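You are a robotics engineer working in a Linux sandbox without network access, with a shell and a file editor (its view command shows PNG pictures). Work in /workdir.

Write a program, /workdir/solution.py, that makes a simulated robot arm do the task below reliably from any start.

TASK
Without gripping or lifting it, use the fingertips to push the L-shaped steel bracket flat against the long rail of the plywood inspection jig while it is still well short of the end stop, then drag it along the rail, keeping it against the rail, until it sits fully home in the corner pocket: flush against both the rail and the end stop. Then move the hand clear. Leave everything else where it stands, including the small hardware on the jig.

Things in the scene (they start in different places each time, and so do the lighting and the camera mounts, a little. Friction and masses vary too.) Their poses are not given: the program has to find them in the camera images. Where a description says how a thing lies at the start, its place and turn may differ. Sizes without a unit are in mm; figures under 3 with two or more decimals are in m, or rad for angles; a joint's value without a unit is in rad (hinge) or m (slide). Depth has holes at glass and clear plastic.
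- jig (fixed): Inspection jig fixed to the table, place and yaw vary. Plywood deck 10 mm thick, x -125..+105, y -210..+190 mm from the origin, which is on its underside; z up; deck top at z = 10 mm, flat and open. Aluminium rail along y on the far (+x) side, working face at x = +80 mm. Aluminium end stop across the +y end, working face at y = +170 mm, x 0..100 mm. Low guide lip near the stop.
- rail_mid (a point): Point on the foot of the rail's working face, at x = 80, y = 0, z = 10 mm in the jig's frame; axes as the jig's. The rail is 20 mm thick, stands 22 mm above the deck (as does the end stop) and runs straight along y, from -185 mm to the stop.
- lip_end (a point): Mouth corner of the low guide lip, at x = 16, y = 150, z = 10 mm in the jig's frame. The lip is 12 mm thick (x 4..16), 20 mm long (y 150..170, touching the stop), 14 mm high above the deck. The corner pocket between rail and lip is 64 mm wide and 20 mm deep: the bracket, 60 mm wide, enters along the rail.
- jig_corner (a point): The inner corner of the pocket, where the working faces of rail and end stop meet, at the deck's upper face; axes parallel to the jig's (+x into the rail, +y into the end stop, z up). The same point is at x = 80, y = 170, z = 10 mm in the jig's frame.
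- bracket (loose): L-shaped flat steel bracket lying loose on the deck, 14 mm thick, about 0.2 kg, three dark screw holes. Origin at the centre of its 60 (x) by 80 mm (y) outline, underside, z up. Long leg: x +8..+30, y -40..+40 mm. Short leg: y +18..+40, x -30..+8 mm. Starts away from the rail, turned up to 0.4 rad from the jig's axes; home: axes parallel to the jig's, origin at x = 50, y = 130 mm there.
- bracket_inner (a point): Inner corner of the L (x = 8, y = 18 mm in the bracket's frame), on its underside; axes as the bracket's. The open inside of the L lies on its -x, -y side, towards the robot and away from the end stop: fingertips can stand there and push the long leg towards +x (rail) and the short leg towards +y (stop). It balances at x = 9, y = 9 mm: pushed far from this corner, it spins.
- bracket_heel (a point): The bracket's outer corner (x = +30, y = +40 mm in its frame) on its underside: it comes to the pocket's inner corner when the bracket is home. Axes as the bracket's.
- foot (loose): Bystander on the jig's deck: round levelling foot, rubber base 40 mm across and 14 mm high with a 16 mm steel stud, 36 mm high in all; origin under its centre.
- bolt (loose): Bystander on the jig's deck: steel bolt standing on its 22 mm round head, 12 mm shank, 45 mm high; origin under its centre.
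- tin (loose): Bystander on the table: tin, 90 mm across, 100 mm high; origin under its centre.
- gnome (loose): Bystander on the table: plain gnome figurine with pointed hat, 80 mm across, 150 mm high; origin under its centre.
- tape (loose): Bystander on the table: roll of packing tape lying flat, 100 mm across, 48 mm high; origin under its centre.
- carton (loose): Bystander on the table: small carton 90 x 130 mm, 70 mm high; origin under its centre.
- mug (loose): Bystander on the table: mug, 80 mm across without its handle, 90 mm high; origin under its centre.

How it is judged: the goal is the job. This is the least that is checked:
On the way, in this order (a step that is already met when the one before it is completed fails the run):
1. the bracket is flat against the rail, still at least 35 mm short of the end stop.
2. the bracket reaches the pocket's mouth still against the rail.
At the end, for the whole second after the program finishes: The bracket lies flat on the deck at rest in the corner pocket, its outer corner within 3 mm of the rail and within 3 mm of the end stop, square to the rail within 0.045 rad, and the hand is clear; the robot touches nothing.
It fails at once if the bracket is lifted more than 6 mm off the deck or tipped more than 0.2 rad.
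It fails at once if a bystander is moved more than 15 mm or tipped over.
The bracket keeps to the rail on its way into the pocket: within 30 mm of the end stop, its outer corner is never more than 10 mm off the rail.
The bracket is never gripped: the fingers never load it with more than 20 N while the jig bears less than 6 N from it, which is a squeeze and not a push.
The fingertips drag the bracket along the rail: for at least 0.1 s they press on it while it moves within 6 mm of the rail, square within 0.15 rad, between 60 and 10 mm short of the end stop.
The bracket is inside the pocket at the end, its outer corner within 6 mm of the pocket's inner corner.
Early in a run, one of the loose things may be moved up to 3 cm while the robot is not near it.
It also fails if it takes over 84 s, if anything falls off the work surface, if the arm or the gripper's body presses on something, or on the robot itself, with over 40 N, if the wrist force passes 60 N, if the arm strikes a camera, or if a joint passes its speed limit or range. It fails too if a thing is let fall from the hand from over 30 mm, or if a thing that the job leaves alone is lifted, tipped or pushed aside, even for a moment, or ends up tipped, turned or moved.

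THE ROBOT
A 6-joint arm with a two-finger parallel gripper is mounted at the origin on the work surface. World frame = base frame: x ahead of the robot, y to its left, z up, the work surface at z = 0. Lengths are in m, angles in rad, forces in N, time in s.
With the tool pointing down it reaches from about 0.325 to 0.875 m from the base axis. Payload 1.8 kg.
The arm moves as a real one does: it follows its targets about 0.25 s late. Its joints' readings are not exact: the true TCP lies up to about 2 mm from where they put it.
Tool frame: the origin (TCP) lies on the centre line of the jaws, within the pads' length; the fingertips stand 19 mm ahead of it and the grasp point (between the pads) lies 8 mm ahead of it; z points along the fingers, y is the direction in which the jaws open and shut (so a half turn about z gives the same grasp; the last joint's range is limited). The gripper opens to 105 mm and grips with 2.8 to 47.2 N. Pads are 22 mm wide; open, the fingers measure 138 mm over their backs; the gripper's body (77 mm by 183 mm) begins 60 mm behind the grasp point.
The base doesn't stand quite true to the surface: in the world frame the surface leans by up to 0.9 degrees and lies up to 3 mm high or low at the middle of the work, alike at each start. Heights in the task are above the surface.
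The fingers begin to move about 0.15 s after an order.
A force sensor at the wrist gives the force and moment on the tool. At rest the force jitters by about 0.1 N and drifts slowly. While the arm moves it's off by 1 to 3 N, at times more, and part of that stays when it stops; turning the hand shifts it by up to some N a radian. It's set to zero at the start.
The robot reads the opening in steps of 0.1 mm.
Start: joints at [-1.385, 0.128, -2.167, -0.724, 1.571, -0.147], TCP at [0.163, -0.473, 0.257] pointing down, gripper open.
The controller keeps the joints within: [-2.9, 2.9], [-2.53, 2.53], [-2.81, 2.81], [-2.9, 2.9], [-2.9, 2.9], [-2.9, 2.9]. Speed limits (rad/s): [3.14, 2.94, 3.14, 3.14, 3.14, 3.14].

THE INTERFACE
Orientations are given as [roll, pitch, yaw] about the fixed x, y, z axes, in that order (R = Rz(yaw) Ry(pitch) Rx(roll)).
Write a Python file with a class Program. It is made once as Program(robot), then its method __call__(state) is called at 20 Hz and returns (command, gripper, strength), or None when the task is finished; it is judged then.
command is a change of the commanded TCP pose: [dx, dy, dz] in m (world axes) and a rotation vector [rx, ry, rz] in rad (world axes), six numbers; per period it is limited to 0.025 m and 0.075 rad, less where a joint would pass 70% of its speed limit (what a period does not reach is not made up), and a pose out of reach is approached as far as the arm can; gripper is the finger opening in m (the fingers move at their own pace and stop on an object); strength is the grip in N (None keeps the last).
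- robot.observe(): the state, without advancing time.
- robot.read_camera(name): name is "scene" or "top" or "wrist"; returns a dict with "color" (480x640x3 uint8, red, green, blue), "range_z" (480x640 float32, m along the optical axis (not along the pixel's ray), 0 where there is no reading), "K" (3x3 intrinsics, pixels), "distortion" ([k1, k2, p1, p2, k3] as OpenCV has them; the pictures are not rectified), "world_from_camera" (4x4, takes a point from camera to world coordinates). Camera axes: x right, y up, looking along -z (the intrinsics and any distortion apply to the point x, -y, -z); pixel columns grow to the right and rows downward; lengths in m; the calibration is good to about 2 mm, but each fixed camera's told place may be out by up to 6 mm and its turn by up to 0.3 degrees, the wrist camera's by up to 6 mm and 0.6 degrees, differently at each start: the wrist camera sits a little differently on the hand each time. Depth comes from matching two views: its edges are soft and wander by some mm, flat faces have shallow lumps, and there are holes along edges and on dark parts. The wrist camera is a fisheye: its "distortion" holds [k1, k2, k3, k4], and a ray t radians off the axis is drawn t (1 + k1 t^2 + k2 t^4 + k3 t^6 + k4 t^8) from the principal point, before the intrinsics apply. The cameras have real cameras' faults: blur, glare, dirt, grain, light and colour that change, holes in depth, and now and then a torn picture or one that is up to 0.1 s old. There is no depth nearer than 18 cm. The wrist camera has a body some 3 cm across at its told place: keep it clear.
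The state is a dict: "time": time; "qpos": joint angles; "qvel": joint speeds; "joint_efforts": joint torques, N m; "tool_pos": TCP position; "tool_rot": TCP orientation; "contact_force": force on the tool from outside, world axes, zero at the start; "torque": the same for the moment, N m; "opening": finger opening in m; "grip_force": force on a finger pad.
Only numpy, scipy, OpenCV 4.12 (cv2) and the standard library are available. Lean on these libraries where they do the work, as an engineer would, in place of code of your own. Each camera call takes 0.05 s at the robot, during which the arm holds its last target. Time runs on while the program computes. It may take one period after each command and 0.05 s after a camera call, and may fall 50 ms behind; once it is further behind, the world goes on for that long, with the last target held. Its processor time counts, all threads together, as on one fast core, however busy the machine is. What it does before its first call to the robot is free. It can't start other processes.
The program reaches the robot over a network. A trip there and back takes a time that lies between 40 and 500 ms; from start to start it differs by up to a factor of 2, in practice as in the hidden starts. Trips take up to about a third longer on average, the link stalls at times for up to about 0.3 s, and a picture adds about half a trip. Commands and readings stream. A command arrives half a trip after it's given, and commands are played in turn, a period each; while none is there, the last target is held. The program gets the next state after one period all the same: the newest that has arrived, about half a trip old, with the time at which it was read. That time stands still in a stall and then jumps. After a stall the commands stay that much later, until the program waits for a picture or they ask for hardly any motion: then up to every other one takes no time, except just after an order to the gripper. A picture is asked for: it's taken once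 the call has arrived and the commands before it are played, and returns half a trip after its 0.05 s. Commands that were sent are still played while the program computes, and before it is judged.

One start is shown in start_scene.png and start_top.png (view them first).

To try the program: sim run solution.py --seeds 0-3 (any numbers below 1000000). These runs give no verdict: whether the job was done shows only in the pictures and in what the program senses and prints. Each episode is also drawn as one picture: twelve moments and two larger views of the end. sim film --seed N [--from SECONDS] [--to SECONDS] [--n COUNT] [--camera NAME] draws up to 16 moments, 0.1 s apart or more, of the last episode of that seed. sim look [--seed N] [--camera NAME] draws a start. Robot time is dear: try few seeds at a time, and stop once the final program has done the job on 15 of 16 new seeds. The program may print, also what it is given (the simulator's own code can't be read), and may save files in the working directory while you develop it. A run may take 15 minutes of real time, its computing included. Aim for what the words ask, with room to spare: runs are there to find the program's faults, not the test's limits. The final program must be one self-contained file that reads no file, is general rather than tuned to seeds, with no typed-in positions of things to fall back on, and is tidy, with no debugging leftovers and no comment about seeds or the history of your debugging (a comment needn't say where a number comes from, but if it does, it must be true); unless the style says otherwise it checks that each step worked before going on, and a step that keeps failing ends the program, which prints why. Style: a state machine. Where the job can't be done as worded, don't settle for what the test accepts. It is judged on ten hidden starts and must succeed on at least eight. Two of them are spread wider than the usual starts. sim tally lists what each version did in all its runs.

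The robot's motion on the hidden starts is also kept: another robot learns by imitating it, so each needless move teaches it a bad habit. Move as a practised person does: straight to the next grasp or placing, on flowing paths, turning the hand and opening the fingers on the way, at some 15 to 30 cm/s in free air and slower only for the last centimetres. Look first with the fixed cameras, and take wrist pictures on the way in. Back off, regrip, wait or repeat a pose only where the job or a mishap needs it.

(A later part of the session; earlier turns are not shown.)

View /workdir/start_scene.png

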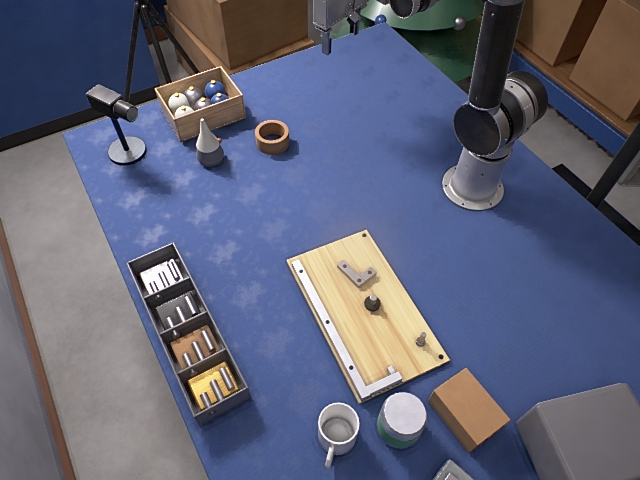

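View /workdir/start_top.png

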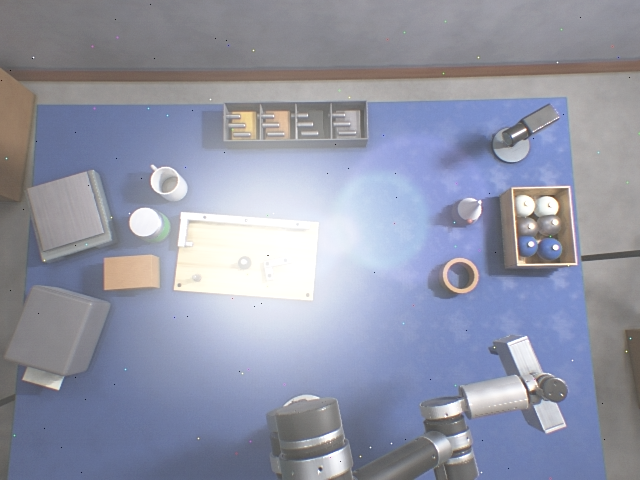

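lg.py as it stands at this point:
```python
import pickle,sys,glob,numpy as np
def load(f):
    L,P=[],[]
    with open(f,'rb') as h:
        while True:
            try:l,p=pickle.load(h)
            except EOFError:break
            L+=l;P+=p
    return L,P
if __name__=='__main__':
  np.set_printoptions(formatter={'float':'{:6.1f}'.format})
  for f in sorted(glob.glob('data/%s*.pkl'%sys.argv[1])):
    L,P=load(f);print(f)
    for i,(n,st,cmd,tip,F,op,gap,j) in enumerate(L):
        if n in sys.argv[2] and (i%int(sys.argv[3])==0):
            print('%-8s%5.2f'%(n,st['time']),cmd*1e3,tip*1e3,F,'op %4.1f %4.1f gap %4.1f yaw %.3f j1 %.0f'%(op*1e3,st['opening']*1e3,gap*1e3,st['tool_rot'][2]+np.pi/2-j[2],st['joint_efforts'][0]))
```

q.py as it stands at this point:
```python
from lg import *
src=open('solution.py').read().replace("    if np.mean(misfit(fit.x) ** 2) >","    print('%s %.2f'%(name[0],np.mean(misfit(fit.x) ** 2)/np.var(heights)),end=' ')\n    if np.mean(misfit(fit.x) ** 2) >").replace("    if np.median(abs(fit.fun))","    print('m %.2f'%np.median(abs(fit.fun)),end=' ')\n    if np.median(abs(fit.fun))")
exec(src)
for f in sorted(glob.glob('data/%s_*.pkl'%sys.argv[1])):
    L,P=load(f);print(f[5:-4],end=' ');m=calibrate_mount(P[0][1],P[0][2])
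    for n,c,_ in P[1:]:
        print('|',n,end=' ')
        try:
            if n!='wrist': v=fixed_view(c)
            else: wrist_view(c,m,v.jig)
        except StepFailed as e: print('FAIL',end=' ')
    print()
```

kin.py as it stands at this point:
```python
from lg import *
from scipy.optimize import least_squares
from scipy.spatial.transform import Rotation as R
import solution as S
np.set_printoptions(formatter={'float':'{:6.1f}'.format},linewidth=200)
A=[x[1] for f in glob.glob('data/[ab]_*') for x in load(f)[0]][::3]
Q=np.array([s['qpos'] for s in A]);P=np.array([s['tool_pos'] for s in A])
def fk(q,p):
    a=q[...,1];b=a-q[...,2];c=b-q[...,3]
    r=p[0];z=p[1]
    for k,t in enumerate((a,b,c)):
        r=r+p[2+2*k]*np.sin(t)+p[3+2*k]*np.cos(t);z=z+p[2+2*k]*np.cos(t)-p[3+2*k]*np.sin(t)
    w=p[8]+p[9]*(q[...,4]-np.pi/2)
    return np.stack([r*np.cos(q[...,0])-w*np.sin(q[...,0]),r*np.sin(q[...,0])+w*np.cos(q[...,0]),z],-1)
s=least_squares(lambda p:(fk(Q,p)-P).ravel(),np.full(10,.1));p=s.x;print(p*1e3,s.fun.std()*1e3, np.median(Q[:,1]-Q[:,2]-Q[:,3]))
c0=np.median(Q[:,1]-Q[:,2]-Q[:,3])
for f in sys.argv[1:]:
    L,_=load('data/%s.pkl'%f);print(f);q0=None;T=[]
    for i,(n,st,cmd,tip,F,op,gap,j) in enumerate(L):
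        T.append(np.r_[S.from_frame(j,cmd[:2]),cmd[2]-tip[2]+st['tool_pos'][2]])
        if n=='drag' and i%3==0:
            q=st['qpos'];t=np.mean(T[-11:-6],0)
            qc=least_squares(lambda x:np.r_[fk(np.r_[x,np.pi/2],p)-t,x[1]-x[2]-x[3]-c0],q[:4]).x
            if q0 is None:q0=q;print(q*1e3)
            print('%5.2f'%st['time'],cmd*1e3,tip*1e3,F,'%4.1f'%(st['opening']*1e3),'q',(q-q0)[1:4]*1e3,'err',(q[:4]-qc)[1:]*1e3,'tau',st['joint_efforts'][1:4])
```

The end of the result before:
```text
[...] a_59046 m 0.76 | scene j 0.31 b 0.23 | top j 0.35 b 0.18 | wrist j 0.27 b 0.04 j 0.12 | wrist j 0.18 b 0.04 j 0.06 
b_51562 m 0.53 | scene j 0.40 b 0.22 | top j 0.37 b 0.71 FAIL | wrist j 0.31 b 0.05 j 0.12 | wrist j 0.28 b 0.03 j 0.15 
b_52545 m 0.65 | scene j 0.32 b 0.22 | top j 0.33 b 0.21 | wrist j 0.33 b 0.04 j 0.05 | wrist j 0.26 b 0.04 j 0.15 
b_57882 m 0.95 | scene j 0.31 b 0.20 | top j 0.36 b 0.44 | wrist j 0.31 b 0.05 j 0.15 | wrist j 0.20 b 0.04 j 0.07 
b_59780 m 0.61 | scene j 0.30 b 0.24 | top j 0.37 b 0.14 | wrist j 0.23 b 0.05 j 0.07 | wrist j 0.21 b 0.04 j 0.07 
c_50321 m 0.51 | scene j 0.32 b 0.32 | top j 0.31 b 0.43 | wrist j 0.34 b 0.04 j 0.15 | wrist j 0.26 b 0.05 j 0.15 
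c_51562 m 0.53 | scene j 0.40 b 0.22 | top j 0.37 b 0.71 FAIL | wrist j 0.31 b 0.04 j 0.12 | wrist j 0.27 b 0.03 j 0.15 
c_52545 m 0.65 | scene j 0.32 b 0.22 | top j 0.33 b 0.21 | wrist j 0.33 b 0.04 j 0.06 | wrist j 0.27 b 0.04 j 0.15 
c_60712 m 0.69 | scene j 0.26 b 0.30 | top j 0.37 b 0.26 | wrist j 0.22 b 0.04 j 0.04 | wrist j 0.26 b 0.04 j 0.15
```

```bash
cd /workdir; sed -i 's/c=b-q\[...,3\]/c=b+q[...,3]/; s/Q\[:,2\]-Q\[:,3\]/Q[:,2]+Q[:,3]/g; s/x\[2\]-x\[3\]/x[2]+x[3]/' kin.py; python3 kin.py c_51562 c_60712; python3 lg.py c_51562 release,withdraw 2 | head -24; python3 lg.py c_52545 release,withdraw 2 | sed -n 10,26p
cat > ends.py <<'E'
from lg import *
import cv2, solution as S
o=[]
for f in sorted(glob.glob('data/%s_*.pkl'%sys.argv[1])):
    L,P=load(f);m=S.calibrate_mount(P[0][1],P[0][2]);c=P[-1][1];v=S.wrist_view(c,m,L[-1][7])
    g=np.stack(np.meshgrid(np.arange(105,-5,-1/3),np.arange(80,195,1/3)),-1).reshape(-1,2)/1e3
    p=S.from_frame(v.jig,g);T=np.linalg.inv(c['world_from_camera']@m)
    q=(np.c_[p,S.plane_z(v.deck,p)+.014]@T[:3,:3].T+T[:3,3])*[1,-1,-1]
    u=cv2.fisheye.distortPoints((q[:,:2]/q[:,2:])[None],c['K'],np.array(c['distortion']))[0].reshape(345,330,2).astype(np.float32)
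    im=cv2.remap(c['color'][...,::-1].copy(),u,None,cv2.INTER_CUBIC);im=cv2.normalize(im,None,0,255,cv2.NORM_MINMAX)
    cv2.putText(im,f[5:-4],(190,20),0,.6,(0,0,255),2);o.append(im)
o+=[o[0]*0]*(-len(o)%4)
cv2.imwrite('pics/ends.png',np.vstack([np.hstack(o[i:i+4]) for i in range(0,len(o),4)]))
E
python3 ends.py '[bc]'
```

View /workdir/pics/ends.png

```text
[   0.0  277.0  393.7   -0.0  321.2   -0.0  203.7  197.2   73.1  197.2] 0.0008005043508999252 1.5714604560531007
c_51562
[-488.8  819.1 -2085.7 -1333.2 1570.5 1131.8]
 7.59 [  35.7 -131.1    5.4] [  31.8 -132.7    5.7] [  -6.1   -1.0    3.7] 20.4 q [   0.0    0.0    0.0] err [  -3.6   -7.3   -3.6] tau [ -11.2   16.2   -0.7]
 7.74 [  34.1 -127.3    6.0] [  34.3 -132.6    5.7] [  -6.0   -0.8    2.8] 15.2 q [   1.7    8.2    6.6] err [  -3.1   -4.8   -1.6] tau [ -11.8   15.9   -0.9]
 7.88 [  33.4 -120.3    6.3] [  35.5 -132.5    5.7] [  -5.9   -1.2    3.0] 13.0 q [   2.5   11.9    9.4] err [  -2.2   -1.9    0.4] tau [ -11.8   16.0   -0.9]
 8.03 [  33.0 -110.2    6.4] [  35.8 -132.2    5.7] [  -5.9   -1.9    2.6] 12.4 q [   2.6   12.5   10.0] err [   0.4    3.9    3.6] tau [ -18.6   11.3   -1.5]
 8.15 [  32.7  -97.1    6.5] [  36.1 -130.8    5.7] [  -5.9   -2.3    2.3] 11.6 q [   2.6   12.5   10.0] err [   3.6   12.2    8.7] tau [ -25.3    3.6   -2.8]
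 8.34 [  32.5  -83.7    6.5] [  35.7 -124.1    4.7] [  -5.7   -2.1    4.6] 12.4 q [   2.5    8.5   10.0] err [   6.0   16.5   14.7] tau [ -34.0   -1.5   -6.2]
 8.47 [  32.5  -70.3    6.5] [  34.8 -116.0    3.8] [  -5.3   -2.3    4.9] 14.3 q [   2.5    1.0    4.6] err [   8.0   18.1   16.3] tau [ -38.9   -1.5   -5.9]
 8.64 [  32.7  -56.9    6.5] [  34.0 -102.8    2.9] [  -5.6   -2.1    5.5] 15.7 q [   2.5   -9.2   -3.7] err [   9.8   17.3   15.6] tau [ -43.9   -1.5   -5.8]
 8.79 [  32.9  -43.5    6.5] [  34.0  -89.9    2.7] [  -4.7   -2.5    5.8] 15.8 q [   1.9  -17.6  -11.6] err [  10.4   16.9   14.4] tau [ -42.7   -1.7   -5.7]
 8.93 [  33.2  -30.1    6.6] [  33.7  -77.9    2.7] [  -5.3   -2.2    5.5] 16.2 q [   0.6  -24.5  -16.7] err [  10.0   16.2   14.8] tau [ -42.4   -1.3   -5.9]
 9.09 [  33.7  -16.7    6.6] [  33.9  -63.0    2.7] [  -6.3   -2.6    5.5] 16.0 q [  -0.0  -31.1  -22.5] err [   9.8   14.5   13.3] tau [ -42.6   -1.3   -5.9]
 9.24 [  35.0   -3.3    6.2] [  34.0  -49.5    2.6] [  -6.0   -2.7    5.5] 15.6 q [  -0.4  -35.6  -26.4] err [   9.8   13.6   12.7] tau [ -42.6   -1.2   -5.9]
 9.28 [  36.7   10.1    5.8] [  34.1  -45.8    2.6] [  -6.2   -2.7    4.8] 15.5 q [  -0.5  -36.7  -27.3] err [   9.7   14.8   14.1] tau [ -42.6   -1.2   -6.0]
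 9.53 [  37.9   23.5    5.5] [  34.6  -24.1    2.7] [  -5.8   -2.5    3.4] 14.5 q [  -0.6  -40.6  -30.6] err [   8.6   10.6   11.4] tau [ -40.6   -0.7   -6.2]
 9.69 [  38.4   37.0    5.5] [  35.1  -11.7    2.7] [  -5.4   -1.7    1.2] 13.4 q [  -0.5  -40.8  -30.5] err [   6.7    6.7    9.9] tau [ -36.6    1.2   -6.2]
 9.84 [  38.6   50.5    5.5] [  35.4   -0.5    2.8] [  -6.2   -1.5   -1.5] 13.0 q [  -0.4  -40.8  -30.4] err [   4.3    1.7    7.5] tau [ -29.6    7.0   -5.5]
 9.99 [  38.6   64.0    5.5] [  35.5   12.5    2.9] [  -5.7   -1.2   -1.8] 12.7 q [  -0.4  -40.8  -30.4] err [   2.4   -2.4    5.3] tau [ -23.1   13.4   -4.4]
10.12 [  38.6   77.5    5.4] [  35.3   24.4    3.1] [  -5.6   -0.7   -1.5] 13.0 q [  -0.5  -40.8  -30.4] err [   1.2   -5.7    3.3] tau [ -18.8   18.2   -3.5]
10.29 [  38.5   91.0    5.3] [  36.3   39.3    4.1] [  -6.5   -1.3   -2.8] 10.8 q [  -0.5  -37.8  -30.3] err [   0.1   -6.1    0.9] tau [ -14.5   17.5   -2.4]
10.43 [  38.2  104.5    5.0] [  37.2   52.0    5.1] [  -6.3   -0.3   -1.6]  9.0 q [  -0.5  -34.3  -29.9] err [  -1.2   -6.9   -1.6] tau [ -10.9   17.6   -1.9]
10.58 [  37.9  116.0    4.6] [  37.1   65.4    4.9] [  -5.6   -1.2   -1.7]  9.1 q [   0.8  -30.2  -26.3] err [  -1.6   -7.9   -1.6] tau [ -13.7   17.9   -2.1]
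10.73 [  37.5  123.3    4.3] [  37.0   78.9    4.7] [  -5.5   -0.5   -1.5]  9.4 q [   2.7  -25.3  -22.9] err [  -1.7   -8.8   -1.8] tau [ -13.7   18.0   -2.1]
10.89 [  37.2  127.9    4.1] [  36.8   93.1    4.5] [  -6.2   -1.3   -2.3]  9.6 q [   4.9  -19.4  -19.2] err [  -2.2   -8.9   -1.6] tau [ -13.5   18.0   -2.1]
11.03 [  36.9  130.7    3.8] [  36.5  104.6    4.2] [  -6.0   -0.5   -0.9] 10.1 q [   7.1  -14.2  -16.2] err [  -2.4   -8.8   -1.2] tau [ -13.9   18.0   -2.1]
11.19 [  36.7  132.5    3.7] [  36.1  116.1    3.8] [  -5.7   -0.8   -1.9] 10.9 q [   9.7   -8.8  -13.2] err [  -1.8   -6.6    0.5] tau [ -14.2   17.9   -2.1]
11.34 [  36.6  133.7    3.6] [  35.7  122.9    3.5] [  -5.8   -1.1   -2.0] 11.6 q [  11.4   -5.5  -11.7] err [  -1.6   -5.2    1.8] tau [ -14.2   17.9   -2.1]
11.48 [  36.5  134.8    3.5] [  35.4  127.2    3.2] [  -6.1   -0.8   -1.7] 12.2 q [  12.6   -3.5  -10.9] err [  -1.6   -4.3    2.7] tau [ -14.3   17.9   -2.1]
11.64 [  36.5  135.8    3.5] [  35.1  130.2    3.0] [  -5.7   -0.9   -1.5] 12.8 q [  13.6   -2.2  -10.6] err [  -1.5   -3.7    3.2] tau [ -14.3   17.9   -2.1]
11.77 [  36.5  136.9    3.5] [  35.0  131.8    2.9] [  -6.1   -1.1   -1.9] 13.2 q [  14.1   -1.6  -10.5] err [  -1.5   -3.5    3.3] tau [ -14.3   17.9   -2.1]
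11.93 [  36.5  137.9    3.5] [  34.8  133.2    2.8] [  -5.8   -1.1   -1.9] 13.4 q [  14.6   -1.0  -10.4] err [  -1.5   -3.5    3.3] tau [ -14.3   18.0   -2.1]
12.09 [  36.6  139.0    3.6] [  34.7  134.4    2.7] [  -5.6   -0.9   -1.9] 13.7 q [  14.9   -0.4  -10.0] err [  -1.4   -3.6    3.1] tau [ -14.3   18.0   -2.1]
12.24 [  36.6  140.0    3.7] [  34.7  135.5    2.7] [  -5.7   -1.1   -1.6] 13.7 q [  15.2    0.3   -9.6] err [  -1.3   -3.7    2.9] tau [ -14.3   18.0   -2.1]
12.38 [  36.7  141.1    3.7] [  34.8  136.1    2.7] [  -5.5   -5.6   -1.6] 13.6 q [  15.2    1.0   -8.9] err [  -1.3   -3.9    2.8] tau [ -14.3   18.1   -2.1]
12.54 [  36.7  142.1    3.8] [  34.9  136.3    2.7] [  -5.4   -8.0   -2.0] 13.2 q [  15.4    1.9   -8.1] err [  -1.3   -4.0    2.8] tau [ -14.4   18.1   -2.2]
c_60712
[-278.2  911.0 -1760.3 -1099.5 1570.6 1092.0]
 8.08 [  34.6 -103.0    5.9] [  34.1 -106.7    5.6] [  -5.8   -0.0    2.6] 17.2 q [   0.0    0.0    0.0] err [  -2.8   -4.6   -1.6] tau [ -16.1   19.0   -1.1]
 8.22 [  33.8  -97.1    6.2] [  35.3 -106.7    5.6] [  -6.1   -0.1    2.6] 14.8 q [   1.4    4.4    2.9] err [  -2.2   -2.9   -0.4] tau [ -16.2   19.0   -1.1]
 8.40 [  33.4  -88.0    6.4] [  35.6 -106.4    5.7] [  -6.2   -2.4    1.9] 14.2 q [   1.6    5.1    3.4] err [  -0.1    1.5    1.8] tau [ -25.2   12.4   -1.9]
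 8.53 [  33.3  -75.6    6.4] [  36.1 -104.8    5.6] [  -6.5   -2.7    2.0] 13.2 q [   1.6    5.1    3.5] err [   4.2   10.8    6.9] tau [ -34.7    2.4   -3.6]
 8.69 [  33.3  -62.1    6.4] [  35.1  -98.4    3.7] [  -6.1   -2.6    4.0] 15.2 q [   1.5   -1.1    2.9] err [   7.9   14.6   12.6] tau [ -46.9    0.6   -6.2]
 8.85 [  33.5  -48.7    6.5] [  34.1  -88.6    2.3] [  -5.6   -3.5    4.2] 17.0 q [   0.3  -12.8   -5.2] err [  10.5   14.4   12.1] tau [ -49.5    0.5   -5.9]
 8.99 [  33.9  -35.3    6.7] [  33.9  -77.1    2.3] [  -5.5   -2.7    3.1] 17.6 q [  -3.4  -24.5  -12.8] err [  10.7   15.3   13.3] tau [ -48.1    1.0   -6.2]
 9.15 [  34.3  -21.9    6.8] [  33.9  -63.3    2.3] [  -6.0   -2.6    3.5] 17.5 q [  -6.9  -37.1  -21.4] err [  10.7   14.4   12.8] tau [ -48.2    1.0   -6.3]
 9.29 [  34.7   -8.5    6.9] [  34.2  -50.6    2.3] [  -5.7   -2.9    3.0] 17.2 q [  -9.7  -46.8  -28.2] err [  10.9   14.5   12.9] tau [ -48.2    1.2   -6.3]
 9.45 [  35.0    4.9    7.0] [  34.5  -36.4    2.3] [  -6.6   -2.9    2.2] 16.7 q [ -12.3  -56.5  -34.8] err [  10.7   13.5   12.4] tau [ -48.3    1.3   -6.4]
 9.59 [  35.3   18.3    7.2] [  34.7  -23.6    2.3] [  -6.7   -2.7    2.4] 16.1 q [ -14.4  -64.1  -40.0] err [  10.8   13.4   12.7] tau [ -48.4    1.4   -6.5]
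 9.75 [  35.5   31.8    7.3] [  35.0   -9.4    2.3] [  -6.0   -2.5    2.8] 15.6 q [ -16.4  -71.6  -45.1] err [  10.7   12.6   12.4] tau [ -48.5    1.5   -6.6]
 9.88 [  35.7   45.2    7.4] [  35.3    2.6    2.3] [  -5.8   -3.1    2.6] 15.1 q [ -17.9  -77.2  -48.9] err [  10.8   12.8   12.8] tau [ -48.6    1.6   -6.7]
10.05 [  35.9   58.6    7.5] [  35.5   17.6    2.3] [  -6.5   -2.3    2.0] 14.8 q [ -19.3  -83.2  -52.9] err [  10.7   11.7   12.4] tau [ -48.8    1.7   -6.8]
10.20 [  36.8   71.9    7.4] [  35.6   31.1    2.3] [  -5.8   -2.2    1.6] 14.5 q [ -20.5  -87.7  -56.0] err [  10.6   11.4   12.4] tau [ -48.9    1.9   -6.9]
10.34 [  38.1   85.3    7.1] [  35.7   43.8    2.4] [  -5.8   -2.5    0.9] 14.3 q [ -21.3  -91.2  -58.3] err [  10.6   11.1   12.5] tau [ -48.9    2.1   -6.9]
10.48 [  39.5   98.8    6.8] [  36.0   56.5    2.4] [  -6.1   -2.0    0.7] 13.8 q [ -21.5  -93.2  -59.8] err [  10.3   10.5   12.3] tau [ -48.2    2.3   -7.0]
10.65 [  40.2  111.7    6.7] [  36.6   71.5    2.4] [  -5.9   -2.0   -2.9] 12.6 q [ -21.4  -93.4  -59.7] err [   9.0    8.4   11.9] tau [ -42.8    5.1   -6.9]
10.79 [  40.4  120.6    6.7] [  37.0   84.4    2.6] [  -6.5   -2.0   -2.3] 11.9 q [ -21.4  -93.4  -59.7] err [   6.7    4.2   10.0] tau [ -35.9   10.6   -6.2]
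10.95 [  40.4  126.1    6.7] [  37.0   98.6    2.8] [  -5.5   -2.2   -1.7] 11.8 q [ -21.4  -93.4  -59.7] err [   4.4   -0.1    8.1] tau [ -29.6   16.5   -5.3]
11.10 [  40.4  129.7    6.7] [  36.9  110.6    3.0] [  -6.0   -0.6   -1.2] 12.1 q [ -21.5  -93.4  -59.7] err [   3.0   -2.9    6.6] tau [ -26.0   20.4   -4.6]
11.25 [  40.3  131.9    6.7] [  36.7  119.4    3.1] [  -5.8   -1.8   -2.7] 12.5 q [ -21.4  -93.3  -59.7] err [   2.2   -4.4    6.0] tau [ -24.0   21.3   -4.2]
11.39 [  40.2  133.3    6.5] [  37.5  124.8    3.8] [  -5.7   -2.2   -2.1] 10.9 q [ -21.4  -91.2  -59.7] err [   1.5   -3.2    5.8] tau [ -22.9   20.2   -4.0]
11.54 [  40.0  134.3    6.4] [  37.5  128.6    4.1] [  -6.0   -2.0   -1.9] 10.7 q [ -21.4  -90.7  -59.7] err [   1.0   -3.1    5.7] tau [ -22.1   20.3   -3.8]
11.69 [  39.8  135.4    6.2] [  37.5  131.0    4.2] [  -6.3   -1.7   -2.2] 10.7 q [ -21.4  -90.4  -59.7] err [   0.6   -3.0    6.0] tau [ -21.3   20.3   -3.8]
11.85 [  39.6  136.4    5.9] [  37.5  132.7    4.2] [  -6.2   -1.7   -1.9] 10.9 q [ -21.4  -90.4  -59.7] err [   0.2   -2.8    6.6] tau [ -20.3   19.9   -4.1]
12.00 [  39.4  137.5    5.7] [  37.4  133.8    4.2] [  -6.0   -1.9   -1.8] 11.0 q [ -21.4  -90.4  -59.7] err [  -0.3   -2.4    7.4] tau [ -19.2   19.4   -4.4]
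12.12 [  39.2  138.5    5.5] [  37.4  134.2    4.3] [  -5.8   -4.5   -1.6] 11.0 q [ -21.4  -90.4  -59.7] err [  -0.7   -2.0    8.3] tau [ -18.2   19.0   -4.7]
12.30 [  39.1  139.2    5.3] [  37.3  135.1    4.3] [  -5.7   -5.2   -0.8] 11.2 q [ -21.5  -90.3  -59.7] err [  -1.2   -1.6    9.1] tau [ -16.5   18.3   -5.2]
12.43 [  39.0  140.3    5.1] [  37.3  135.9    4.3] [  -5.9   -5.3   -0.9] 11.3 q [ -21.4  -90.4  -59.8] err [  -1.6   -1.3    9.8] tau [ -15.6   18.0   -5.5]
12.60 [  38.8  141.3    4.9] [  37.2  136.2    4.3] [  -5.6   -7.9   -1.5] 11.4 q [ -21.5  -90.3  -59.8] err [  -2.0   -1.1   10.4] tau [ -14.0   17.6   -5.9]
data/c_51562.pkl
release 12.64 [  36.7  137.1    3.7] [  35.0  136.3    2.7] [  -5.3  -10.3   -1.9] op 22.0 13.0 gap  1.5 yaw 0.061 j1 17
release 12.74 [  36.7  134.3    3.7] [  35.2  136.4    2.7] [  -5.2  -11.9   -1.8] op 22.0 12.6 gap  1.5 yaw 0.061 j1 19
release 12.84 [  36.7  133.6    3.7] [  35.3  136.5    2.7] [  -5.3  -14.1   -1.8] op 22.0 12.4 gap  1.5 yaw 0.060 j1 20
release 12.92 [  36.7  132.9    3.6] [  35.4  136.6    2.8] [  -5.1  -15.7   -1.8] op 22.0 12.2 gap  1.5 yaw 0.059 j1 21
release 13.03 [  36.7  132.2    3.6] [  35.5  136.6    2.7] [  -5.0  -16.4   -1.8] op 22.0 12.1 gap  1.5 yaw 0.059 j1 15
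release 13.14 [  36.7  131.5    3.6] [  35.5  136.6    2.7] [  -4.9  -16.3   -1.7] op 22.0 12.1 gap  1.5 yaw 0.059 j1 4
release 13.23 [  36.7  130.8    3.6] [  35.5  136.5    2.7] [  -5.1  -17.6   -2.0] op 22.0 12.1 gap  1.5 yaw 0.063 j1 -2
release 13.34 [  36.7  130.1    3.6] [  35.5  136.5    2.7] [  -4.9  -16.7   -1.9] op 22.0 12.1 gap  1.5 yaw 0.066 j1 -4
release 13.44 [  36.7  129.5    3.6] [  35.5  136.3    2.7] [  -5.3   -9.1   -2.2] op 22.0 12.0 gap  1.5 yaw 0.067 j1 -7
release 13.53 [  36.7  129.1    3.6] [  35.6  136.3    2.7] [  -5.6   -6.4   -2.3] op 22.0 11.9 gap  1.5 yaw 0.069 j1 -8
release 13.63 [  36.7  128.8    3.6] [  35.6  136.2    2.7] [  -5.7   -4.8   -2.4] op 22.0 11.9 gap  1.4 yaw 0.070 j1 -9
release 13.74 [  36.7  128.8    3.6] [  35.7  136.1    2.7] [  -5.7   -2.5   -2.2] op  0.0 11.8 gap  1.4 yaw 0.070 j1 -10
release 13.84 [  36.7  128.8    3.6] [  35.8  136.0    2.7] [  -5.8   -0.4   -1.7] op  0.0 11.5 gap  1.5 yaw 0.071 j1 -11
release 13.94 [  36.7  128.8    3.6] [  35.8  135.9    2.7] [  -6.0    0.7   -1.9] op  0.0 11.4 gap  1.5 yaw 0.072 j1 -12
release 14.03 [  36.7  128.8    3.6] [  35.8  135.6    2.7] [  -5.9    0.7   -2.0] op  0.0 11.3 gap  1.5 yaw 0.072 j1 -12
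release 14.13 [  36.7  128.8    3.6] [  36.0  135.2    2.8] [  -3.7    0.0   -2.2] op  0.0 10.8 gap  1.6 yaw 0.072 j1 -12
withdraw14.23 [  35.0  128.8    5.5] [  36.6  134.2    3.1] [   0.0    0.2   -0.1] op  0.0  2.0 gap  5.4 yaw 0.071 j1 -12
withdraw14.34 [  32.6  128.8   12.6] [  37.9  131.9    3.9] [  -0.3   -0.2   -0.4] op  0.0  0.5 gap  4.9 yaw 0.067 j1 -11
withdraw14.44 [  31.6  128.8   25.1] [  37.8  130.2    3.8] [  -0.1   -0.0   -0.1] op  0.0  0.5 gap  4.9 yaw 0.063 j1 -11
withdraw14.52 [  31.1  128.8   42.8] [  37.1  129.3    3.4] [  -0.5    0.1   -0.1] op  0.0  0.5 gap  5.6 yaw 0.062 j1 -11
withdraw14.64 [  30.8  128.8   65.5] [  35.6  128.5    2.7] [  -0.0   -0.1   -0.3] op  0.0  0.5 gap  7.1 yaw 0.061 j1 -11
withdraw14.74 [  30.8  128.8   91.9] [  33.9  128.3    5.2] [  -0.4    0.5   -0.8] op  0.0  0.5 gap  8.8 yaw 0.060 j1 -11
withdraw14.84 [  30.7  128.8  114.6] [  33.6  128.2   13.9] [  -0.1   -0.5   -0.5] op  0.0  0.5 gap  9.2 yaw 0.060 j1 -10
release 15.03 [  37.0  128.9    3.5] [  36.3  135.2    3.0] [  -3.7  -19.9    1.2] op 22.0 11.3 gap  1.1 yaw 0.061 j1 -4
release 15.13 [  37.0  128.2    3.5] [  36.4  135.1    3.1] [  -3.9  -12.6    0.8] op 22.0 11.2 gap  1.1 yaw 0.063 j1 -5
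release 15.22 [  37.0  127.6    3.5] [  36.4  135.0    3.0] [  -4.2  -10.2    0.7] op 22.0 11.2 gap  1.0 yaw 0.064 j1 -7
release 15.32 [  37.0  127.1    3.5] [  36.4  135.0    3.0] [  -4.2   -8.1    0.6] op 22.0 11.0 gap  1.1 yaw 0.065 j1 -8
release 15.43 [  37.0  126.8    3.5] [  36.5  134.9    3.0] [  -4.6   -5.6    0.6] op 22.0 10.9 gap  1.1 yaw 0.066 j1 -9
release 15.53 [  37.0  126.6    3.5] [  36.5  134.8    3.0] [  -4.7   -3.7    0.8] op  0.0 10.8 gap  1.1 yaw 0.067 j1 -10
release 15.63 [  37.0  126.6    3.5] [  36.6  134.8    3.0] [  -4.6   -1.4    0.7] op  0.0 10.7 gap  1.1 yaw 0.068 j1 -12
release 15.73 [  37.0  126.6    3.5] [  36.7  134.7    3.1] [  -4.9    0.3    0.5] op  0.0 10.6 gap  1.1 yaw 0.069 j1 -13
release 15.83 [  37.0  126.6    3.5] [  36.7  134.5    3.1] [  -4.9    0.8    0.8] op  0.0 10.4 gap  1.1 yaw 0.069 j1 -13
release 15.93 [  37.0  126.6    3.5] [  36.8  134.1    3.0] [  -4.7    0.9    1.0] op  0.0 10.2 gap  1.1 yaw 0.069 j1 -13
release 16.02 [  37.0  126.6    3.5] [  36.9  133.7    3.1] [  -4.8    1.0    1.0] op  0.0 10.1 gap  1.0 yaw 0.069 j1 -13
withdraw16.12 [  35.3  126.6    5.4] [  37.4  132.8    3.3] [   0.6   -0.8   -0.3] op  0.0  2.6 gap  4.3 yaw 0.069 j1 -13
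withdraw16.23 [  32.9  126.6   12.5] [  37.9  130.6    3.7] [   0.8   -1.5    0.2] op  0.0  0.5 gap  4.8 yaw 0.066 j1 -11
withdraw16.33 [  31.9  126.6   25.0] [  37.1  128.4    3.1] [   1.0   -1.2    0.2] op  0.0  0.5 gap  5.7 yaw 0.063 j1 -11
withdraw16.43 [  31.4  126.6   42.7] [  36.8  127.1    3.0] [   0.7   -1.1   -0.3] op  0.0  0.5 gap  5.9 yaw 0.061 j1 -11
withdraw16.52 [  31.2  126.6   65.5] [  36.6  126.5    2.9] [   0.8   -1.0    0.1] op  0.0  0.5 gap  6.1 yaw 0.060 j1 -11
withdraw16.63 [  31.1  126.6   91.8] [  34.9  126.0    2.7] [   0.8   -1.1   -0.6] op  0.0  0.5 gap  7.9 yaw 0.060 j1 -11
```

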